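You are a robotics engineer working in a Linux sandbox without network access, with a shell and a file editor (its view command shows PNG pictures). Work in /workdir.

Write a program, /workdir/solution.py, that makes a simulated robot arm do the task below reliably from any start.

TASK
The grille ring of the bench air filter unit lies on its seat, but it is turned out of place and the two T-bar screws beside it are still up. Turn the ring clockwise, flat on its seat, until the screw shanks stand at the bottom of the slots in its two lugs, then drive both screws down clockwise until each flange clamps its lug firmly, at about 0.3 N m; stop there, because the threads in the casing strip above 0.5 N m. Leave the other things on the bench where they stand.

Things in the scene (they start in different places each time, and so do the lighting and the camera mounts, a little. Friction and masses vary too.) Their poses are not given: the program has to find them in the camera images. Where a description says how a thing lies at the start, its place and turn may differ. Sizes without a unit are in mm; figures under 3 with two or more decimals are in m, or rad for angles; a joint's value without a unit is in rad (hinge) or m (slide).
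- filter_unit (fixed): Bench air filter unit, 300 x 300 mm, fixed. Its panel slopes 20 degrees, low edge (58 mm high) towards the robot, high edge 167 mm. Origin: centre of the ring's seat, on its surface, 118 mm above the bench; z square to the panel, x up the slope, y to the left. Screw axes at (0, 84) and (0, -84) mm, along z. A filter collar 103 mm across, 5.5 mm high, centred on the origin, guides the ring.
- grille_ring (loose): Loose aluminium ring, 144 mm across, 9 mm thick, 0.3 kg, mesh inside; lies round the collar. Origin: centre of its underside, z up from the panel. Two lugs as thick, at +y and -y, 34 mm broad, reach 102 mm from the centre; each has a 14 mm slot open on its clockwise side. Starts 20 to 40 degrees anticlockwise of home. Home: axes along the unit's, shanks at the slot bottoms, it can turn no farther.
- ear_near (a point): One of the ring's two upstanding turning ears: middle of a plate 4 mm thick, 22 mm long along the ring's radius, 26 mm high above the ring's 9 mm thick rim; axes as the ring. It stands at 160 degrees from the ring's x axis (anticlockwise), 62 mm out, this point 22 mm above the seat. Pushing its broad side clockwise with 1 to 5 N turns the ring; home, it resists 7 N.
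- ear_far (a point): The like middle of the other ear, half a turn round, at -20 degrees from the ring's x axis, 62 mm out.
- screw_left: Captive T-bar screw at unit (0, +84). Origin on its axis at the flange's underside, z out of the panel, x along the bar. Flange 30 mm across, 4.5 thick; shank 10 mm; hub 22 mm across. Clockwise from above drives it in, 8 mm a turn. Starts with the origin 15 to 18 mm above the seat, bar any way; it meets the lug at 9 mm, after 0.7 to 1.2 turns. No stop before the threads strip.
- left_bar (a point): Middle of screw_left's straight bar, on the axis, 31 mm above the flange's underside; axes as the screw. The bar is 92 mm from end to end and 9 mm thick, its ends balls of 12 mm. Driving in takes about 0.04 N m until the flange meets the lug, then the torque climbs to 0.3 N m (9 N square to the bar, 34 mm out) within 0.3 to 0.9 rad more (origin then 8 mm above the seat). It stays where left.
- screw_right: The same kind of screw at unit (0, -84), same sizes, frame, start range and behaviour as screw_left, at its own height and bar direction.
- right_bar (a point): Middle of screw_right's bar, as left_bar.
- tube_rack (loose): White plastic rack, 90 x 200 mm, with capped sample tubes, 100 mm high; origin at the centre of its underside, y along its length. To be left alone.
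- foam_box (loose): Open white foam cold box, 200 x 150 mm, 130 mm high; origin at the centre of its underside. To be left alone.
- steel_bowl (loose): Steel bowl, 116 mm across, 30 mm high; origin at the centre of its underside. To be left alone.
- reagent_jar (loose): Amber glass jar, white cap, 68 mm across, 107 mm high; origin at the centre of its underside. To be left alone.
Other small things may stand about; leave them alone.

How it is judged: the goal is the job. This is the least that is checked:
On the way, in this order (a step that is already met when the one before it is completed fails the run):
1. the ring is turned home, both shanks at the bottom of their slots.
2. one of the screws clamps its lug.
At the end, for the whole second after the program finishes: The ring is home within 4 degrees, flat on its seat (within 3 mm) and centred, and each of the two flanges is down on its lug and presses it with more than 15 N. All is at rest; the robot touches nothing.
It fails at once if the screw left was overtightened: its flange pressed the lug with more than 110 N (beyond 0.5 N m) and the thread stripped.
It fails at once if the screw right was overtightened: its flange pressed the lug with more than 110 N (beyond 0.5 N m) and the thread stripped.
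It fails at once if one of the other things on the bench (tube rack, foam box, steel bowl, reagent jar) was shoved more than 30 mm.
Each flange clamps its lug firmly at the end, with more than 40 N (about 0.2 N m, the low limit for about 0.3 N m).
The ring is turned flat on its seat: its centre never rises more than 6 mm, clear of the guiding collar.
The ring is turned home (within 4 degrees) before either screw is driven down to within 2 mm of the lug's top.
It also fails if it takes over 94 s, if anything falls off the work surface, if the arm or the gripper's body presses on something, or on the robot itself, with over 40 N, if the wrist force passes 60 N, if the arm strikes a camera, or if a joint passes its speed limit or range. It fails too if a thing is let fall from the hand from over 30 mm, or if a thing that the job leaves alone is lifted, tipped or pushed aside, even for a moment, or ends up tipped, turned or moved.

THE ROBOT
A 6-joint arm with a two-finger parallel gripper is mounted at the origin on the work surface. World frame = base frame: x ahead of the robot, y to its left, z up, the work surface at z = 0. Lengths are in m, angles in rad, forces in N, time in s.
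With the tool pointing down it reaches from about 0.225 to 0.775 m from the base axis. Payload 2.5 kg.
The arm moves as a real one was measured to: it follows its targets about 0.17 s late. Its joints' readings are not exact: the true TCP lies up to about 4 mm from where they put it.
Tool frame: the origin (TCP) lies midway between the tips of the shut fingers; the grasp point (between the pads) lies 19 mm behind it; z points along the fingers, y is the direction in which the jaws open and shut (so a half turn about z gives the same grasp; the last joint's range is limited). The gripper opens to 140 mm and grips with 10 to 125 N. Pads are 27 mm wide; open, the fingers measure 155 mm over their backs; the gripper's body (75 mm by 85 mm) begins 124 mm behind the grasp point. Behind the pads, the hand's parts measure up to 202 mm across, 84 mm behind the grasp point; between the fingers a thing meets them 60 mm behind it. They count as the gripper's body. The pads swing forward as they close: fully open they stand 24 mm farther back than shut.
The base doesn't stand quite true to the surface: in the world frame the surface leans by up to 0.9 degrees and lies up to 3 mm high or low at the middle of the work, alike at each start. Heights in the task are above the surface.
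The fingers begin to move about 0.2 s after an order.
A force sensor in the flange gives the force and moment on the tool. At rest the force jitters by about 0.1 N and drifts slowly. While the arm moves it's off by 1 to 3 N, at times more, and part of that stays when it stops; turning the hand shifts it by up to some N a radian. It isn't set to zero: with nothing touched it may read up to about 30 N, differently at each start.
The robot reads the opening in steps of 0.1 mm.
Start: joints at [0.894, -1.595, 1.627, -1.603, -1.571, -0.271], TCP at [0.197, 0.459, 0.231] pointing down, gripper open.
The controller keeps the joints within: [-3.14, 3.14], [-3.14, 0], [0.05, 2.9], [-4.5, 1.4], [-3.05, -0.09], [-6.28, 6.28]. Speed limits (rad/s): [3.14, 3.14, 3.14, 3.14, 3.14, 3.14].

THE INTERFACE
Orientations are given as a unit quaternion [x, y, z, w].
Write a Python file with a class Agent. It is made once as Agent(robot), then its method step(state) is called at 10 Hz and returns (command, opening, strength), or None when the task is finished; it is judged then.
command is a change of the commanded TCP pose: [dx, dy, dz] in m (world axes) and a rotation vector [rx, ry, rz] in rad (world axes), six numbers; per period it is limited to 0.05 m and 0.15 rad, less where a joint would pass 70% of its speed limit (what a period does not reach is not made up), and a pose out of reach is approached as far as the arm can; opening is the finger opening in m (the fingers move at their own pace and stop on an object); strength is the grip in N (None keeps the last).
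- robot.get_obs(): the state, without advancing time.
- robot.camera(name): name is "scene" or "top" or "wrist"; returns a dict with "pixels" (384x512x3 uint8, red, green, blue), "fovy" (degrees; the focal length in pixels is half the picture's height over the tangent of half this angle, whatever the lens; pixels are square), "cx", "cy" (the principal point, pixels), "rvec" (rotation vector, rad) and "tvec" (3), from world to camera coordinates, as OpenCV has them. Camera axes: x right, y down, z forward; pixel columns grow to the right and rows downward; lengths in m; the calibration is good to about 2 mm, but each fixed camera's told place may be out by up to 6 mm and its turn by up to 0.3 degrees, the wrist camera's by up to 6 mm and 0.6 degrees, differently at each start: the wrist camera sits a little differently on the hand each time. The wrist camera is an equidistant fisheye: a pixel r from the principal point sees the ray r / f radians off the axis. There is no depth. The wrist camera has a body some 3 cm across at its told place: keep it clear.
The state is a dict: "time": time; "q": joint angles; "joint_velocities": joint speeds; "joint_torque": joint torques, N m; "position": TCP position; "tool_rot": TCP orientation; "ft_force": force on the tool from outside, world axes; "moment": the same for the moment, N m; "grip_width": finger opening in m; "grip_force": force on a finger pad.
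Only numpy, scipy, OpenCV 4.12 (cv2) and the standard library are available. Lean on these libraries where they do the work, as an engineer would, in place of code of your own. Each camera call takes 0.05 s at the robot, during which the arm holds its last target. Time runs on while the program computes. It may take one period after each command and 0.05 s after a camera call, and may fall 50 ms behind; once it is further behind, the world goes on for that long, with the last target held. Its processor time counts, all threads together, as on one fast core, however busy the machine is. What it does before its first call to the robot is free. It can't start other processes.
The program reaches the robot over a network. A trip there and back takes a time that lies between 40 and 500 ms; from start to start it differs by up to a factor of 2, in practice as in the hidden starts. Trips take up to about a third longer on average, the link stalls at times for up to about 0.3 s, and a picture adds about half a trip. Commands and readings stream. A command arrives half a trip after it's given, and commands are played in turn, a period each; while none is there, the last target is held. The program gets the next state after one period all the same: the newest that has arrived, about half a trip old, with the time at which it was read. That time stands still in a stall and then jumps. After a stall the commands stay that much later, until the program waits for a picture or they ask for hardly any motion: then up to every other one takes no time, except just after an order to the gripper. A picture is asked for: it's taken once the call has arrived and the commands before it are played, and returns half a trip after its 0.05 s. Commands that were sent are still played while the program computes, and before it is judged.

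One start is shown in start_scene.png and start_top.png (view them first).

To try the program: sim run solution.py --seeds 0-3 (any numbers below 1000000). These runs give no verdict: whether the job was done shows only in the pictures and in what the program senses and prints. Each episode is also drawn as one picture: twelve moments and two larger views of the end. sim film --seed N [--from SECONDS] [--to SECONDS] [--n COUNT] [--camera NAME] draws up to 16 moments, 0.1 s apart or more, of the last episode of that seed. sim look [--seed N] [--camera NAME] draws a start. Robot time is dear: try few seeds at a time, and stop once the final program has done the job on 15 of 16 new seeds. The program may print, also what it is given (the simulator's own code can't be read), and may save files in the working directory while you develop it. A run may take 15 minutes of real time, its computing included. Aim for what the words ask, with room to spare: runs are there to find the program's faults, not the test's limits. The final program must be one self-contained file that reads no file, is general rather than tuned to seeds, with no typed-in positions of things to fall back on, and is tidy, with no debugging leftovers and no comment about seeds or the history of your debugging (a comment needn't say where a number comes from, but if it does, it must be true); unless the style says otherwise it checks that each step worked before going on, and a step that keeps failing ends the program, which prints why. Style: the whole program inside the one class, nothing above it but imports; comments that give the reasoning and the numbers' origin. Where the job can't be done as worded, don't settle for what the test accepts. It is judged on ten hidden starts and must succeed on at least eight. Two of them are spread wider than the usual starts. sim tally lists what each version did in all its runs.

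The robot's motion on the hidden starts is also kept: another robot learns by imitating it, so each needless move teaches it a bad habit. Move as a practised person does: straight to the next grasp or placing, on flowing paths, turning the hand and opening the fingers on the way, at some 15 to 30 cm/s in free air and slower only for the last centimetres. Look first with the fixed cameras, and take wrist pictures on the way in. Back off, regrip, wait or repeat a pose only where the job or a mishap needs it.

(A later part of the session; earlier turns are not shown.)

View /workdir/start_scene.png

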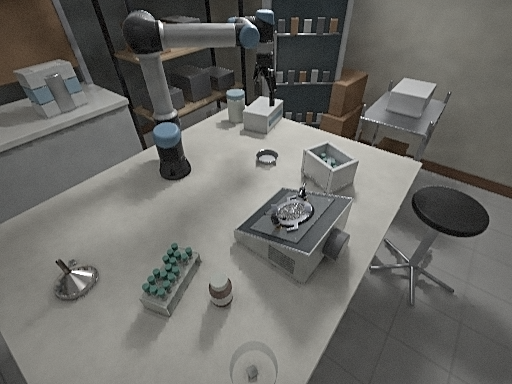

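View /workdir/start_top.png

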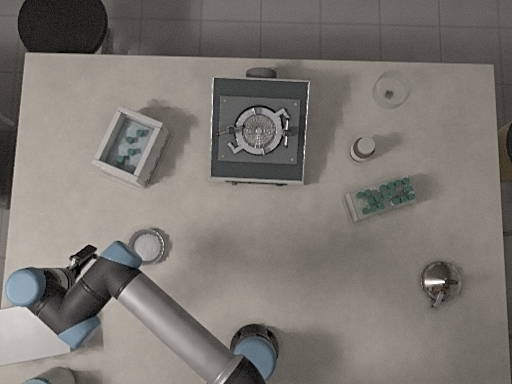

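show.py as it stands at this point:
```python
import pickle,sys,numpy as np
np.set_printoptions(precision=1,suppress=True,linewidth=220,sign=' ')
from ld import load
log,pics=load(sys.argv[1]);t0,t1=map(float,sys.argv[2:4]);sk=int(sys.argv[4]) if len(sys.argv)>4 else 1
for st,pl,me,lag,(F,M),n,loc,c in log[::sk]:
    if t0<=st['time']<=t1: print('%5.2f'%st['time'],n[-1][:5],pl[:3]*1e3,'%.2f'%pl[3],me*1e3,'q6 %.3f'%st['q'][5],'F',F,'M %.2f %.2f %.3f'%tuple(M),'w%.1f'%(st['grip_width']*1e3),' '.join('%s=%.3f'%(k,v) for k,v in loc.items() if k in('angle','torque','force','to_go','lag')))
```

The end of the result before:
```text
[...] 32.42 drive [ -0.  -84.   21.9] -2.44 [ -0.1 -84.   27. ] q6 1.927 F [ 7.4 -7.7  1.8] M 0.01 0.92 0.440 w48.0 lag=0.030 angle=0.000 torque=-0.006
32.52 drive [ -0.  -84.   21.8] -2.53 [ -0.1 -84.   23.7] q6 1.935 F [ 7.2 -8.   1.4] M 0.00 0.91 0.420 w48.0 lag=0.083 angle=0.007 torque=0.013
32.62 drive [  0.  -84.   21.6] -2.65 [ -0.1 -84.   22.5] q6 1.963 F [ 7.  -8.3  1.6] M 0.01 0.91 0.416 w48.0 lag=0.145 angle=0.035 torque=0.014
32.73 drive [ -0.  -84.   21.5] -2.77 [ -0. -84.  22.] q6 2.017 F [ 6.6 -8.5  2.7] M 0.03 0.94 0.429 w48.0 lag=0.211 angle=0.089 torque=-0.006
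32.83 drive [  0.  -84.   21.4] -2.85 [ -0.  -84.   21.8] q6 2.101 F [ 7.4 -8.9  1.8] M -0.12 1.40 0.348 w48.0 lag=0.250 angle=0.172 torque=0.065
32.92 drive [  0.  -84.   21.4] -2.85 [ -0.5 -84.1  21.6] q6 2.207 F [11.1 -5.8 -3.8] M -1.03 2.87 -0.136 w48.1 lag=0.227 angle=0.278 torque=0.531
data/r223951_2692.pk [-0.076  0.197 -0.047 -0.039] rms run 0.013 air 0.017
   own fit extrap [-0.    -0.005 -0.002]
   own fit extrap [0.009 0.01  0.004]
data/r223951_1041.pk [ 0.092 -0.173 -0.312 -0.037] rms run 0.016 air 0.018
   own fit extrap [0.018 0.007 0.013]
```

```bash
cd /workdir; python3 show.py data/r223951_1041.pk 32.7 33.7 | cut -c1-200;echo;  python3 show.py data/r223951_2692.pk 37.1 38 | cut -c1-200; echo; python3 show.py data/r223951_2692.pk 32.2 35.3 | cut -c1-200; echo;python3 show.py data/r223951_1041.pk 8.3 15.5 | cut -c1-200
```

```text
32.73 drive [ -0.  -84.   21.5] -2.77 [ -0. -84.  22.] q6 2.017 F [ 6.6 -8.5  2.7] M 0.03 0.94 0.429 w48.0 lag=0.211 angle=0.089 torque=-0.006
32.83 drive [  0.  -84.   21.4] -2.85 [ -0.  -84.   21.8] q6 2.101 F [ 7.4 -8.9  1.8] M -0.12 1.40 0.348 w48.0 lag=0.250 angle=0.172 torque=0.065
32.92 drive [  0.  -84.   21.4] -2.85 [ -0.5 -84.1  21.6] q6 2.207 F [11.1 -5.8 -3.8] M -1.03 2.87 -0.136 w48.1 lag=0.227 angle=0.278 torque=0.531
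33.02 play [  0.  -84.   24.7] -2.75 [ -0.6 -84.1  21.5] q6 2.314 F [12.2 -5.8 -7.7] M -1.02 3.37 -0.237 w48.1 
33.12 play [  0.  -84.   35.6] -2.65 [ -0.6 -84.   21.5] q6 2.389 F [12.2 -6.4 -7.8] M -0.95 3.63 -0.272 w48.1 
33.23 play [  0.  -84.   50.7] -2.65 [ -0.8 -84.1  21.9] q6 2.395 F [ 7.4 -9.5  4.3] M 0.08 2.30 0.037 w48.1 
33.33 play [  0.  -84.   66.7] -2.65 [ -0.4 -83.9  25.7] q6 2.336 F [ 3.8 -9.6  3.1] M 0.25 0.89 0.369 w48.0 
33.42 play [  0.  -84.   79.3] -2.65 [ -0.2 -84.   34.9] q6 2.271 F [  6.  -10.3   2.7] M 0.18 0.93 0.382 w48.0 
33.52 play [  0.  -84.   87.8] -2.65 [  0.  -84.1  48.1] q6 2.240 F [ 5.4 -9.4  2.2] M 0.19 0.95 0.381 w48.0 
33.62 play [  0. -84.  92.] -2.65 [  0.2 -84.1  62.5] q6 2.227 F [  4.6 -10.1   1.8] M 0.18 0.93 0.396 w48.0 

37.13 drive [ -0.  -84.   21.5] -2.71 [ -0.  -84.   22.2] q6 1.827 F [ 3.1  5.6 -3.1] M -0.70 0.47 -0.201 w48.0 lag=0.242 angle=0.058 torque=0.016
37.23 drive [  0.  -84.   21.4] -2.78 [ -0.  -84.   21.9] q6 1.895 F [ 3.4  5.5 -2.6] M -0.67 0.52 -0.218 w48.0 lag=0.265 angle=0.127 torque=0.021
37.33 drive [  0.  -84.   21.4] -2.78 [ -0.2 -84.   21.7] q6 1.991 F [ 6.4  7.3 -6.4] M -1.25 1.38 -0.646 w48.1 lag=0.238 angle=0.222 torque=0.434
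37.43 play [  0.  -84.   24.7] -2.68 [ -0.2 -84.   21.6] q6 2.087 F [ 7.5  6.7 -8.3] M -1.39 1.73 -0.721 w48.1 
37.53 play [  0.  -84.   35.6] -2.58 [ -0.2 -84.   21.6] q6 2.167 F [ 9.3  8.7 -9.8] M -1.49 2.07 -0.831 w48.1 
37.63 play [  0.  -84.   50.7] -2.58 [ -0.3 -84.   21.6] q6 2.202 F [ 8.9  7.7 -7.4] M -1.21 1.92 -0.748 w48.1 
37.73 play [  0.  -84.   66.7] -2.58 [ -0.4 -83.9  23.2] q6 2.167 F [ 4.   5.5 -1.1] M -0.54 0.71 -0.229 w48.0 
37.83 play [ -0.  -84.   79.4] -2.58 [ -0.2 -84.   29.8] q6 2.093 F [ 3.7  5.4 -0.2] M -0.54 0.65 -0.227 w48.0 
37.93 play [ -0.  -84.   87.8] -2.58 [ -0.  -84.1  41.2] q6 2.044 F [ 3.7  6.4 -1.4] M -0.54 0.60 -0.211 w48.0 

32.23 drive [  0.   84.   22.9] -1.42 [-0.2 84.  23.3] q6 0.941 F [-2.7  1.6 -2.6] M -0.99 -0.67 0.027 w48.0 lag=0.263 angle=5.206 torque=0.033
32.33 drive [-0.  84.  22.9] -1.49 [-0.2 84.  23.2] q6 1.012 F [-2.5  2.7 -3.6] M -1.08 -0.59 0.021 w48.0 lag=0.263 angle=5.276 torque=0.029
32.43 drive [  0.   84.   22.8] -1.56 [-0.2 84.  23.1] q6 1.082 F [-2.5  2.7 -2.9] M -1.10 -0.42 -0.002 w48.0 lag=0.263 angle=5.346 torque=0.039
32.53 drive [-0.  84.  22.7] -1.63 [-0.2 84.  23. ] q6 1.152 F [-2.   3.4 -2.6] M -1.17 -0.29 -0.007 w48.0 lag=0.263 angle=5.417 torque=0.033
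32.63 drive [-0.  84.  22.6] -1.70 [-0.2 83.9 22.9] q6 1.223 F [-2.3  3.8 -3.2] M -1.26 -0.17 -0.034 w48.0 lag=0.263 angle=5.487 torque=0.047
32.73 drive [  0.   84.   22.5] -1.77 [-0.2 83.9 22.8] q6 1.293 F [-2.3  4.6 -2.6] M -1.27 -0.03 -0.030 w48.0 lag=0.263 angle=5.557 torque=0.029
32.83 drive [-0.  84.  22.4] -1.84 [-0.2 83.9 22.7] q6 1.363 F [-2.2  4.6 -3.1] M -1.31 0.06 -0.021 w48.0 lag=0.263 angle=5.628 torque=0.007
32.93 drive [-0.  84.  22.3] -1.91 [-0.2 83.9 22.6] q6 1.434 F [-1.   5.1 -2.1] M -1.28 0.23 -0.080 w48.0 lag=0.263 angle=5.698 torque=0.052
33.03 drive [  0.   84.   22.2] -1.98 [-0.2 83.9 22.5] q6 1.504 F [-0.1  5.3 -2.7] M -1.28 0.29 -0.098 w48.0 lag=0.263 angle=5.768 torque=0.056
33.13 drive [  0.   84.   22.1] -2.05 [-0.2 83.9 22.4] q6 1.574 F [ 0.   5.7 -2.8] M -1.28 0.38 -0.093 w48.0 lag=0.263 angle=5.839 torque=0.037
33.23 drive [  0.   84.   22.1] -2.12 [-0.3 83.9 22.4] q6 1.645 F [ 2.   6.3 -3.4] M -1.33 0.56 -0.117 w48.0 lag=0.263 angle=5.909 torque=0.047
33.33 drive [  0.  84.  22.] -2.19 [-0.3 83.8 22.3] q6 1.715 F [ 1.9  6.1 -3.4] M -1.32 0.77 -0.151 w48.0 lag=0.263 angle=5.979 torque=0.066
33.43 drive [  0.   84.   21.9] -2.25 [-0.3 83.8 22.2] q6 1.785 F [ 3.4  6.1 -3.6] M -1.40 1.02 -0.178 w48.0 lag=0.263 angle=6.050 torque=0.079
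33.53 drive [  0.   84.   21.8] -2.30 [-0.4 83.7 22.1] q6 1.856 F [ 3.6  6.7 -3.8] M -1.49 1.31 -0.210 w48.0 lag=0.253 angle=6.120 torque=0.097
33.63 drive [-0.  84.  21.8] -2.31 [-0.4 83.7 22. ] q6 1.926 F [ 5.3  8.3 -5.1] M -1.53 1.59 -0.276 w48.0 lag=0.233 angle=6.190 torque=0.149
33.73 drive [-0.  84.  21.8] -2.35 [-0.4 83.7 21.9] q6 1.996 F [ 5.7  7.7 -5.6] M -1.55 1.79 -0.307 w48.1 lag=0.173 angle=6.260 torque=0.166
33.83 drive [-0.  84.  21.7] -2.39 [-0.5 83.7 21.8] q6 2.061 F [ 7.3  7.  -6.7] M -1.56 2.10 -0.354 w48.1 lag=0.149 angle=6.325 torque=0.200
33.93 drive [-0.  84.  21.7] -2.43 [-0.5 83.6 21.7] q6 2.116 F [ 7.6  7.4 -7.7] M -1.51 2.20 -0.372 w48.1 lag=0.128 angle=6.380 torque=0.208
34.03 drive [  0.   84.   21.6] -2.47 [-0.5 83.6 21.7] q6 2.151 F [ 8.   7.5 -7.2] M -1.47 2.34 -0.379 w48.1 lag=0.140 angle=6.415 torque=0.209
34.13 drive [-0.  84.  21.6] -2.50 [-0.5 83.6 21.7] q6 2.184 F [ 8.3  7.2 -7.1] M -1.44 2.48 -0.390 w48.1 lag=0.140 angle=6.448 torque=0.213
34.23 drive [  0.   84.   21.6] -2.51 [-0.5 83.6 21.6] q6 2.219 F [ 9.3  7.5 -7.6] M -1.42 2.65 -0.418 w48.1 lag=0.133 angle=6.483 torque=0.235
34.33 drive [-0.  84.  21.6] -2.51 [-0.6 83.6 21.6] q6 2.259 F [10.2  7.5 -8.7] M -1.42 2.82 -0.456 w48.1 lag=0.103 angle=6.523 torque=0.266
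34.43 drive [  0.   84.   21.5] -2.53 [-0.6 83.6 21.5] q6 2.296 F [ 9.8  7.9 -9.1] M -1.39 2.99 -0.477 w48.1 lag=0.070 angle=6.561 torque=0.281
34.53 drive [-0.  84.  21.5] -2.57 [-0.6 83.6 21.5] q6 2.328 F [10.9  7.8 -9.5] M -1.32 3.10 -0.477 w48.1 lag=0.059 angle=6.592 torque=0.276
34.63 drive [-0.  84.  21.5] -2.57 [-0.6 83.6 21.5] q6 2.349 F [11.4  7.9 -9.9] M -1.32 3.26 -0.538 w48.1 lag=0.076 angle=6.613 torque=0.333
34.73 play [-0.  84.  21.5] -2.47 [-0.6 83.6 21.5] q6 2.361 F [ 11.8   7.8 -10.5] M -1.31 3.26 -0.557 w48.1 
34.83 play [  0.   84.   25.7] -2.37 [-0.6 83.6 21.5] q6 2.376 F [ 12.7   8.2 -10.6] M -1.33 3.43 -0.603 w48.1 
34.93 play [-0.  84.  34.1] -2.37 [-0.6 83.6 21.5] q6 2.396 F [ 12.4   7.8 -10.3] M -1.23 3.36 -0.553 w48.1 
35.03 play [-0.  84.  46.7] -2.37 [-0.4 83.8 21.6] q6 2.363 F [ 5.8  5.5 -3.9] M -0.64 1.23 -0.270 w48.0 
35.13 play [-0.  77.8 59.4] -2.35 [-0.1 84.  23.8] q6 2.292 F [ 2.6  6.7 -1.7] M -0.66 0.50 -0.202 w48.0 
35.23 play [  0.   65.3  67.8] -2.33 [-0.1 84.  29.4] q6 2.248 F [ 2.   5.5 -0.9] M -0.66 0.51 -0.171 w48.0 

 8.32 come_ [ -0. -84.  30.] 3.33 [  0.1 -83.9  42.9] q6 -3.759 F [ 1.8 -9.6  1.4] M 0.43 0.80 0.305 w48.0 
 8.43 drive [  0. -84.  30.] 3.30 [ -0.  -84.   37.5] q6 -3.757 F [  2.1 -10.    2.9] M 0.42 0.82 0.318 w48.0 lag=-0.000 angle=0.000 torque=0.000
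 8.53 drive [ -0.  -84.   29.9] 3.24 [ -0.  -84.   33.6] q6 -3.756 F [  2.1 -10.    2. ] M 0.43 0.80 0.304 w48.0 lag=0.030 angle=0.000 torque=0.007
 8.62 drive [  0.  -84.   29.8] 3.15 [ -0.1 -84.   31.2] q6 -3.749 F [ 2.2 -9.6  1.9] M 0.44 0.80 0.319 w48.0 lag=0.083 angle=0.007 torque=-0.006
 8.72 drive [ -0.  -84.   29.6] 3.03 [ -0.  -84.   30.3] q6 -3.721 F [  1.4 -10.    2.2] M 0.44 0.80 0.301 w48.0 lag=0.145 angle=0.035 torque=0.007
 8.82 drive [  0.  -84.   29.5] 2.91 [ -0. -84.  30.] q6 -3.667 F [ 1.6 -9.8  1.1] M 0.50 0.78 0.300 w48.0 lag=0.211 angle=0.089 torque=0.003
 8.93 drive [ -0.  -84.   29.4] 2.83 [ -0.  -84.   29.8] q6 -3.583 F [ 0.6 -9.8  1.2] M 0.54 0.75 0.264 w48.0 lag=0.250 angle=0.172 torque=0.029
 9.03 drive [  0.  -84.   29.2] 2.72 [ -0.  -84.   29.7] q6 -3.477 F [ 0.5 -9.4  1. ] M 0.59 0.72 0.242 w48.0 lag=0.227 angle=0.279 torque=0.040
 9.12 drive [  0.  -84.   29.2] 2.69 [ -0.2 -83.9  29.4] q6 -3.369 F [ 0.9 -7.8  0.2] M 0.43 1.13 0.128 w48.0 lag=0.226 angle=0.386 torque=0.135
 9.22 drive [  0.  -84.   29.1] 2.63 [ -0.2 -83.9  29.3] q6 -3.270 F [ 0.4 -8.6  1.5] M 0.61 1.12 0.133 w48.0 lag=0.160 angle=0.486 torque=0.060
 9.32 drive [  0. -84.  29.] 2.53 [ -0.2 -83.9  29.2] q6 -3.184 F [-1.3 -8.2  0.2] M 0.74 1.08 0.114 w48.0 lag=0.137 angle=0.571 torque=0.056
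 9.43 drive [ -0.  -84.   28.8] 2.41 [ -0.2 -83.9  29.1] q6 -3.122 F [-0.6 -8.9  0.9] M 0.79 1.04 0.069 w48.0 lag=0.168 angle=0.633 torque=0.087
 9.53 drive [ -0.  -84.   28.7] 2.30 [ -0.2 -83.9  29. ] q6 -3.054 F [-1.7 -9.1  1.3] M 0.83 0.98 0.063 w48.0 lag=0.223 angle=0.701 torque=-0.006
 9.62 drive [  0.  -84.   28.6] 2.21 [ -0.2 -83.9  28.9] q6 -2.964 F [-2.3 -7.4  1. ] M 0.80 0.96 -0.001 w48.0 lag=0.243 angle=0.791 torque=0.069
 9.72 drive [ -0.  -84.   28.4] 2.10 [ -0.2 -83.8  28.7] q6 -2.857 F [-3.  -6.4  1.7] M 0.84 0.91 -0.010 w48.0 lag=0.226 angle=0.899 torque=0.051
 9.82 drive [ -0.  -84.   28.3] 2.00 [ -0.2 -83.8  28.6] q6 -2.751 F [-2.7 -7.1  1. ] M 0.83 0.83 -0.035 w48.0 lag=0.228 angle=1.004 torque=0.055
 9.93 drive [ -0.  -84.   28.2] 1.90 [ -0.2 -83.8  28.5] q6 -2.651 F [-3.6 -5.3  1.3] M 0.84 0.73 -0.113 w48.0 lag=0.233 angle=1.104 torque=0.055
10.03 drive [  0. -84.  28.] 1.79 [ -0.2 -83.8  28.3] q6 -2.548 F [-4.  -5.6  0.8] M 0.84 0.64 -0.134 w48.0 lag=0.230 angle=1.207 torque=0.061
10.12 drive [  0.  -84.   27.9] 1.69 [ -0.2 -83.7  28.2] q6 -2.444 F [-4.5 -4.4  1.5] M 0.85 0.58 -0.142 w48.0 lag=0.230 angle=1.311 torque=0.058
10.22 drive [ -0.  -84.   27.8] 1.59 [ -0.1 -83.7  28.1] q6 -2.342 F [-4.7 -3.6  2.1] M 0.83 0.52 -0.179 w48.0 lag=0.231 angle=1.413 torque=0.027
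10.32 drive [  0.  -84.   27.6] 1.49 [ -0.1 -83.7  28. ] q6 -2.239 F [-4.6 -2.4  1.2] M 0.79 0.41 -0.211 w48.0 lag=0.230 angle=1.516 torque=0.023
10.43 drive [  0.  -84.   27.5] 1.38 [ -0.1 -83.7  27.9] q6 -2.136 F [-3.8 -2.3  1.6] M 0.80 0.38 -0.182 w48.0 lag=0.230 angle=1.619 torque=-0.015
10.53 drive [ -0.  -84.   27.4] 1.28 [ -0.1 -83.7  27.7] q6 -2.033 F [-5.3 -2.1  1. ] M 0.78 0.25 -0.225 w48.0 lag=0.231 angle=1.722 torque=0.010
10.62 drive [  0.  -84.   27.3] 1.18 [ -0.1 -83.7  27.6] q6 -1.930 F [-4.7 -0.7  2.1] M 0.77 0.08 -0.269 w48.0 lag=0.230 angle=1.825 torque=0.035
10.72 drive [ -0.  -84.   27.2] 1.11 [ -0.1 -83.8  27.5] q6 -1.827 F [-5.6  1.1  1.7] M 0.70 -0.10 -0.321 w48.0 lag=0.230 angle=1.928 torque=0.105
10.82 drive [  0.  -84.   27.1] 1.02 [ -0.1 -83.8  27.4] q6 -1.724 F [-4.6  0.8  1.4] M 0.77 -0.20 -0.253 w48.0 lag=0.190 angle=2.030 torque=0.034
10.93 drive [  0.  -84.   26.9] 0.90 [ -0.1 -83.8  27.2] q6 -1.631 F [-5.8  0.5  1.2] M 0.74 -0.36 -0.290 w48.0 lag=0.189 angle=2.124 torque=0.054
11.03 drive [ -0.  -84.   26.8] 0.80 [ -0.1 -83.9  27.1] q6 -1.549 F [-5.1  1.8  0.7] M 0.70 -0.50 -0.318 w48.0 lag=0.229 angle=2.206 torque=0.052
11.12 drive [ -0.  -84.   26.6] 0.70 [ -0.2 -83.9  27. ] q6 -1.454 F [-5.4  2.4  2.4] M 0.68 -0.65 -0.297 w48.0 lag=0.239 angle=2.301 torque=0.048
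11.22 drive [  0.  -84.   26.5] 0.59 [ -0.2 -83.9  26.8] q6 -1.347 F [-5.3  3.9  2.3] M 0.61 -0.76 -0.290 w48.0 lag=0.226 angle=2.408 torque=0.043
11.32 drive [ -0.  -84.   26.4] 0.49 [ -0.2 -83.9  26.7] q6 -1.243 F [-4.7  4.1  1.9] M 0.55 -0.90 -0.296 w48.0 lag=0.230 angle=2.511 torque=0.046
11.43 drive [ -0.  -84.   26.2] 0.39 [ -0.3 -83.9  26.5] q6 -1.142 F [-4.5  3.7  0.7] M 0.54 -0.97 -0.254 w48.0 lag=0.232 angle=2.612 torque=0.015
11.53 drive [  0.  -84.   26.1] 0.29 [ -0.3 -83.9  26.4] q6 -1.039 F [-4.3  3.9  2.2] M 0.42 -1.01 -0.260 w48.0 lag=0.230 angle=2.716 torque=0.036
11.62 drive [ -0. -84.  26.] 0.18 [ -0.3 -83.9  26.3] q6 -0.935 F [-2.6  5.3  1.2] M 0.30 -1.06 -0.246 w48.0 lag=0.230 angle=2.819 torque=0.036
11.72 drive [  0.  -84.   25.9] 0.08 [ -0.3 -83.9  26.1] q6 -0.833 F [-3.1  5.5  1.5] M 0.17 -1.08 -0.240 w48.0 lag=0.231 angle=2.922 torque=0.058
11.82 drive [  0.  -84.   25.7] -0.02 [ -0.3 -83.9  26. ] q6 -0.730 F [-2.3  6.4  1. ] M 0.02 -1.08 -0.216 w48.0 lag=0.230 angle=3.025 torque=0.058
11.93 drive [  0.  -84.   25.6] -0.13 [ -0.3 -83.9  25.9] q6 -0.627 F [-0.3  6.3  2.2] M -0.15 -1.03 -0.185 w48.0 lag=0.230 angle=3.128 torque=0.051
12.03 drive [ -0.  -84.   25.5] -0.23 [ -0.3 -83.9  25.7] q6 -0.524 F [ 0.1  6.7  1.2] M -0.29 -1.04 -0.151 w48.0 lag=0.231 angle=3.230 torque=0.041
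12.12 drive [ -0.  -84.   25.3] -0.33 [ -0.3 -83.9  25.6] q6 -0.421 F [ 1.6  6.9  1.7] M -0.46 -1.02 -0.104 w48.0 lag=0.230 angle=3.333 torque=0.020
12.22 drive [ -0.  -84.   25.2] -0.44 [ -0.3 -84.   25.5] q6 -0.318 F [ 2.4  6.3  1.3] M -0.53 -1.02 -0.061 w48.0 lag=0.230 angle=3.436 torque=0.008
12.32 drive [  0.  -84.   25.1] -0.54 [ -0.3 -84.   25.3] q6 -0.215 F [ 1.4  7.1  1. ] M -0.71 -1.02 -0.053 w48.0 lag=0.230 angle=3.539 torque=0.034
12.43 drive [ -0.  -84.   24.9] -0.64 [ -0.3 -83.9  25.2] q6 -0.112 F [ 3.3  6.6  1.7] M -0.73 -0.92 -0.004 w48.0 lag=0.230 angle=3.642 torque=0.023
12.53 drive [  0.  -84.   24.8] -0.74 [ -0.3 -83.9  25.1] q6 -0.009 F [ 3.7  7.2  1.7] M -0.79 -0.89 -0.006 w48.0 lag=0.230 angle=3.745 torque=0.066
12.62 drive [ -0.  -84.   24.7] -0.85 [ -0.3 -83.9  24.9] q6 0.094 F [ 5.   6.3  1.1] M -0.78 -0.77 0.041 w48.0 lag=0.230 angle=3.848 torque=0.055
12.72 drive [ -0.  -84.   24.5] -0.95 [ -0.3 -83.8  24.8] q6 0.197 F [ 5.4  4.9  1.2] M -0.79 -0.73 0.108 w48.0 lag=0.230 angle=3.951 torque=0.026
12.82 drive [ -0.  -84.   24.4] -1.05 [ -0.3 -83.8  24.7] q6 0.300 F [ 5.8  4.7  1.6] M -0.83 -0.64 0.112 w48.0 lag=0.230 angle=4.054 torque=0.052
12.93 drive [ -0.  -84.   24.3] -1.16 [ -0.2 -83.8  24.6] q6 0.403 F [ 6.8  3.6  1.6] M -0.82 -0.53 0.162 w48.0 lag=0.230 angle=4.157 torque=0.034
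13.03 drive [ -0.  -84.   24.2] -1.26 [ -0.2 -83.8  24.4] q6 0.506 F [ 6.1  4.   1.5] M -0.85 -0.46 0.187 w48.0 lag=0.230 angle=4.259 torque=0.046
13.12 drive [  0. -84.  24.] -1.36 [ -0.2 -83.8  24.3] q6 0.608 F [ 6.9  3.1  2.4] M -0.86 -0.33 0.222 w48.0 lag=0.230 angle=4.362 torque=0.041
13.22 drive [  0.  -84.   23.9] -1.46 [ -0.2 -83.7  24.2] q6 0.711 F [ 7.3  2.   1.9] M -0.79 -0.28 0.268 w48.0 lag=0.230 angle=4.465 torque=0.026
13.32 drive [ -0.  -84.   23.8] -1.57 [ -0.1 -83.7  24.1] q6 0.814 F [ 7.8  0.5  2.5] M -0.75 -0.17 0.297 w48.0 lag=0.230 angle=4.568 torque=0.024
13.43 drive [  0.  -84.   23.6] -1.67 [ -0.1 -83.7  24. ] q6 0.917 F [ 8.7  0.   1.6] M -0.78 -0.11 0.318 w48.0 lag=0.230 angle=4.671 torque=0.029
13.53 drive [ -0.  -84.   23.5] -1.77 [ -0.1 -83.7  23.8] q6 1.020 F [ 8.5 -0.6  1.5] M -0.73 -0.07 0.332 w48.0 lag=0.230 angle=4.774 torque=0.038
13.62 drive [  0.  -84.   23.4] -1.88 [ -0.1 -83.7  23.7] q6 1.123 F [ 8.8 -1.6  1.7] M -0.69 0.11 0.366 w48.0 lag=0.230 angle=4.877 torque=0.024
13.72 drive [ -0.  -84.   23.2] -1.98 [ -0.1 -83.7  23.6] q6 1.226 F [ 8.6 -2.6  1.9] M -0.71 0.25 0.370 w48.0 lag=0.230 angle=4.979 torque=0.036
13.82 drive [  0.  -84.   23.1] -2.08 [ -0.1 -83.8  23.5] q6 1.329 F [ 8.3 -2.7  2.1] M -0.72 0.35 0.351 w48.0 lag=0.230 angle=5.082 torque=0.068
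13.93 drive [ -0. -84.  23.] -2.18 [ -0.1 -83.8  23.3] q6 1.432 F [ 8.2 -3.3  0.5] M -0.77 0.50 0.369 w48.0 lag=0.230 angle=5.185 torque=0.061
14.03 drive [  0.  -84.   22.8] -2.28 [ -0.1 -83.8  23.2] q6 1.534 F [ 8.9 -3.7  1.1] M -0.83 0.71 0.364 w48.0 lag=0.230 angle=5.288 torque=0.072
14.12 drive [ -0.  -84.   22.8] -2.32 [ -0.2 -83.9  23.1] q6 1.637 F [ 8.7 -2.8 -0.6] M -0.97 0.89 0.310 w48.0 lag=0.228 angle=5.391 torque=0.128
14.22 drive [ -0.  -84.   22.8] -2.35 [ -0.2 -83.9  23. ] q6 1.740 F [ 8.  -3.5 -1.3] M -1.06 1.10 0.246 w48.1 lag=0.165 angle=5.493 torque=0.191
14.32 drive [ -0.  -84.   22.7] -2.41 [ -0.3 -83.9  22.9] q6 1.827 F [ 9.1 -4.3 -1.4] M -1.17 1.39 0.233 w48.1 lag=0.108 angle=5.580 torque=0.200
14.43 drive [ -0.  -84.   22.6] -2.47 [ -0.3 -83.9  22.8] q6 1.883 F [ 8.8 -4.7 -1.8] M -1.17 1.53 0.215 w48.1 lag=0.111 angle=5.637 torque=0.214
14.53 drive [  0.  -84.   22.6] -2.49 [ -0.3 -83.9  22.7] q6 1.929 F [ 9.3 -4.3 -2.8] M -1.19 1.65 0.185 w48.1 lag=0.121 angle=5.683 torque=0.241
14.62 drive [  0.  -84.   22.6] -2.50 [ -0.3 -83.9  22.7] q6 1.982 F [ 8.7 -4.2 -2.8] M -1.29 1.82 0.144 w48.1 lag=0.084 angle=5.736 torque=0.276
14.72 drive [ -0.  -84.   22.5] -2.54 [ -0.4 -83.9  22.6] q6 2.028 F [ 9.6 -4.5 -4.2] M -1.26 2.00 0.168 w48.1 lag=0.050 angle=5.782 torque=0.247
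14.82 drive [  0.  -84.   22.5] -2.57 [ -0.4 -83.9  22.6] q6 2.055 F [10.  -4.5 -4.4] M -1.22 2.07 0.132 w48.1 lag=0.065 angle=5.809 torque=0.279
14.93 drive [  0.  -84.   22.5] -2.57 [ -0.4 -83.9  22.6] q6 2.080 F [10.3 -5.  -5. ] M -1.32 2.23 0.077 w48.1 lag=0.068 angle=5.833 torque=0.331
15.03 play [  0.  -84.   22.5] -2.47 [ -0.4 -83.9  22.6] q6 2.111 F [10.  -4.2 -5.7] M -1.33 2.36 0.058 w48.1 
15.12 play [  0.  -84.   26.6] -2.37 [ -0.4 -83.9  22.6] q6 2.134 F [10.9 -4.7 -5.2] M -1.33 2.47 0.063 w48.1 
15.22 play [  0.  -84.   34.9] -2.37 [ -0.4 -83.9  22.5] q6 2.120 F [ 9.2 -6.3 -1.9] M -0.75 1.75 0.330 w48.1 
15.32 play [  0.  -84.   47.2] -2.37 [ -0.1 -84.   23.4] q6 2.055 F [ 6.2 -8.7  3.1] M 0.05 0.92 0.434 w48.0 
15.43 play [  0.  -83.   59.6] -2.32 [ -0.2 -84.   27. ] q6 1.989 F [ 6.1 -8.6  3. ] M 0.01 0.92 0.427 w48.0
```

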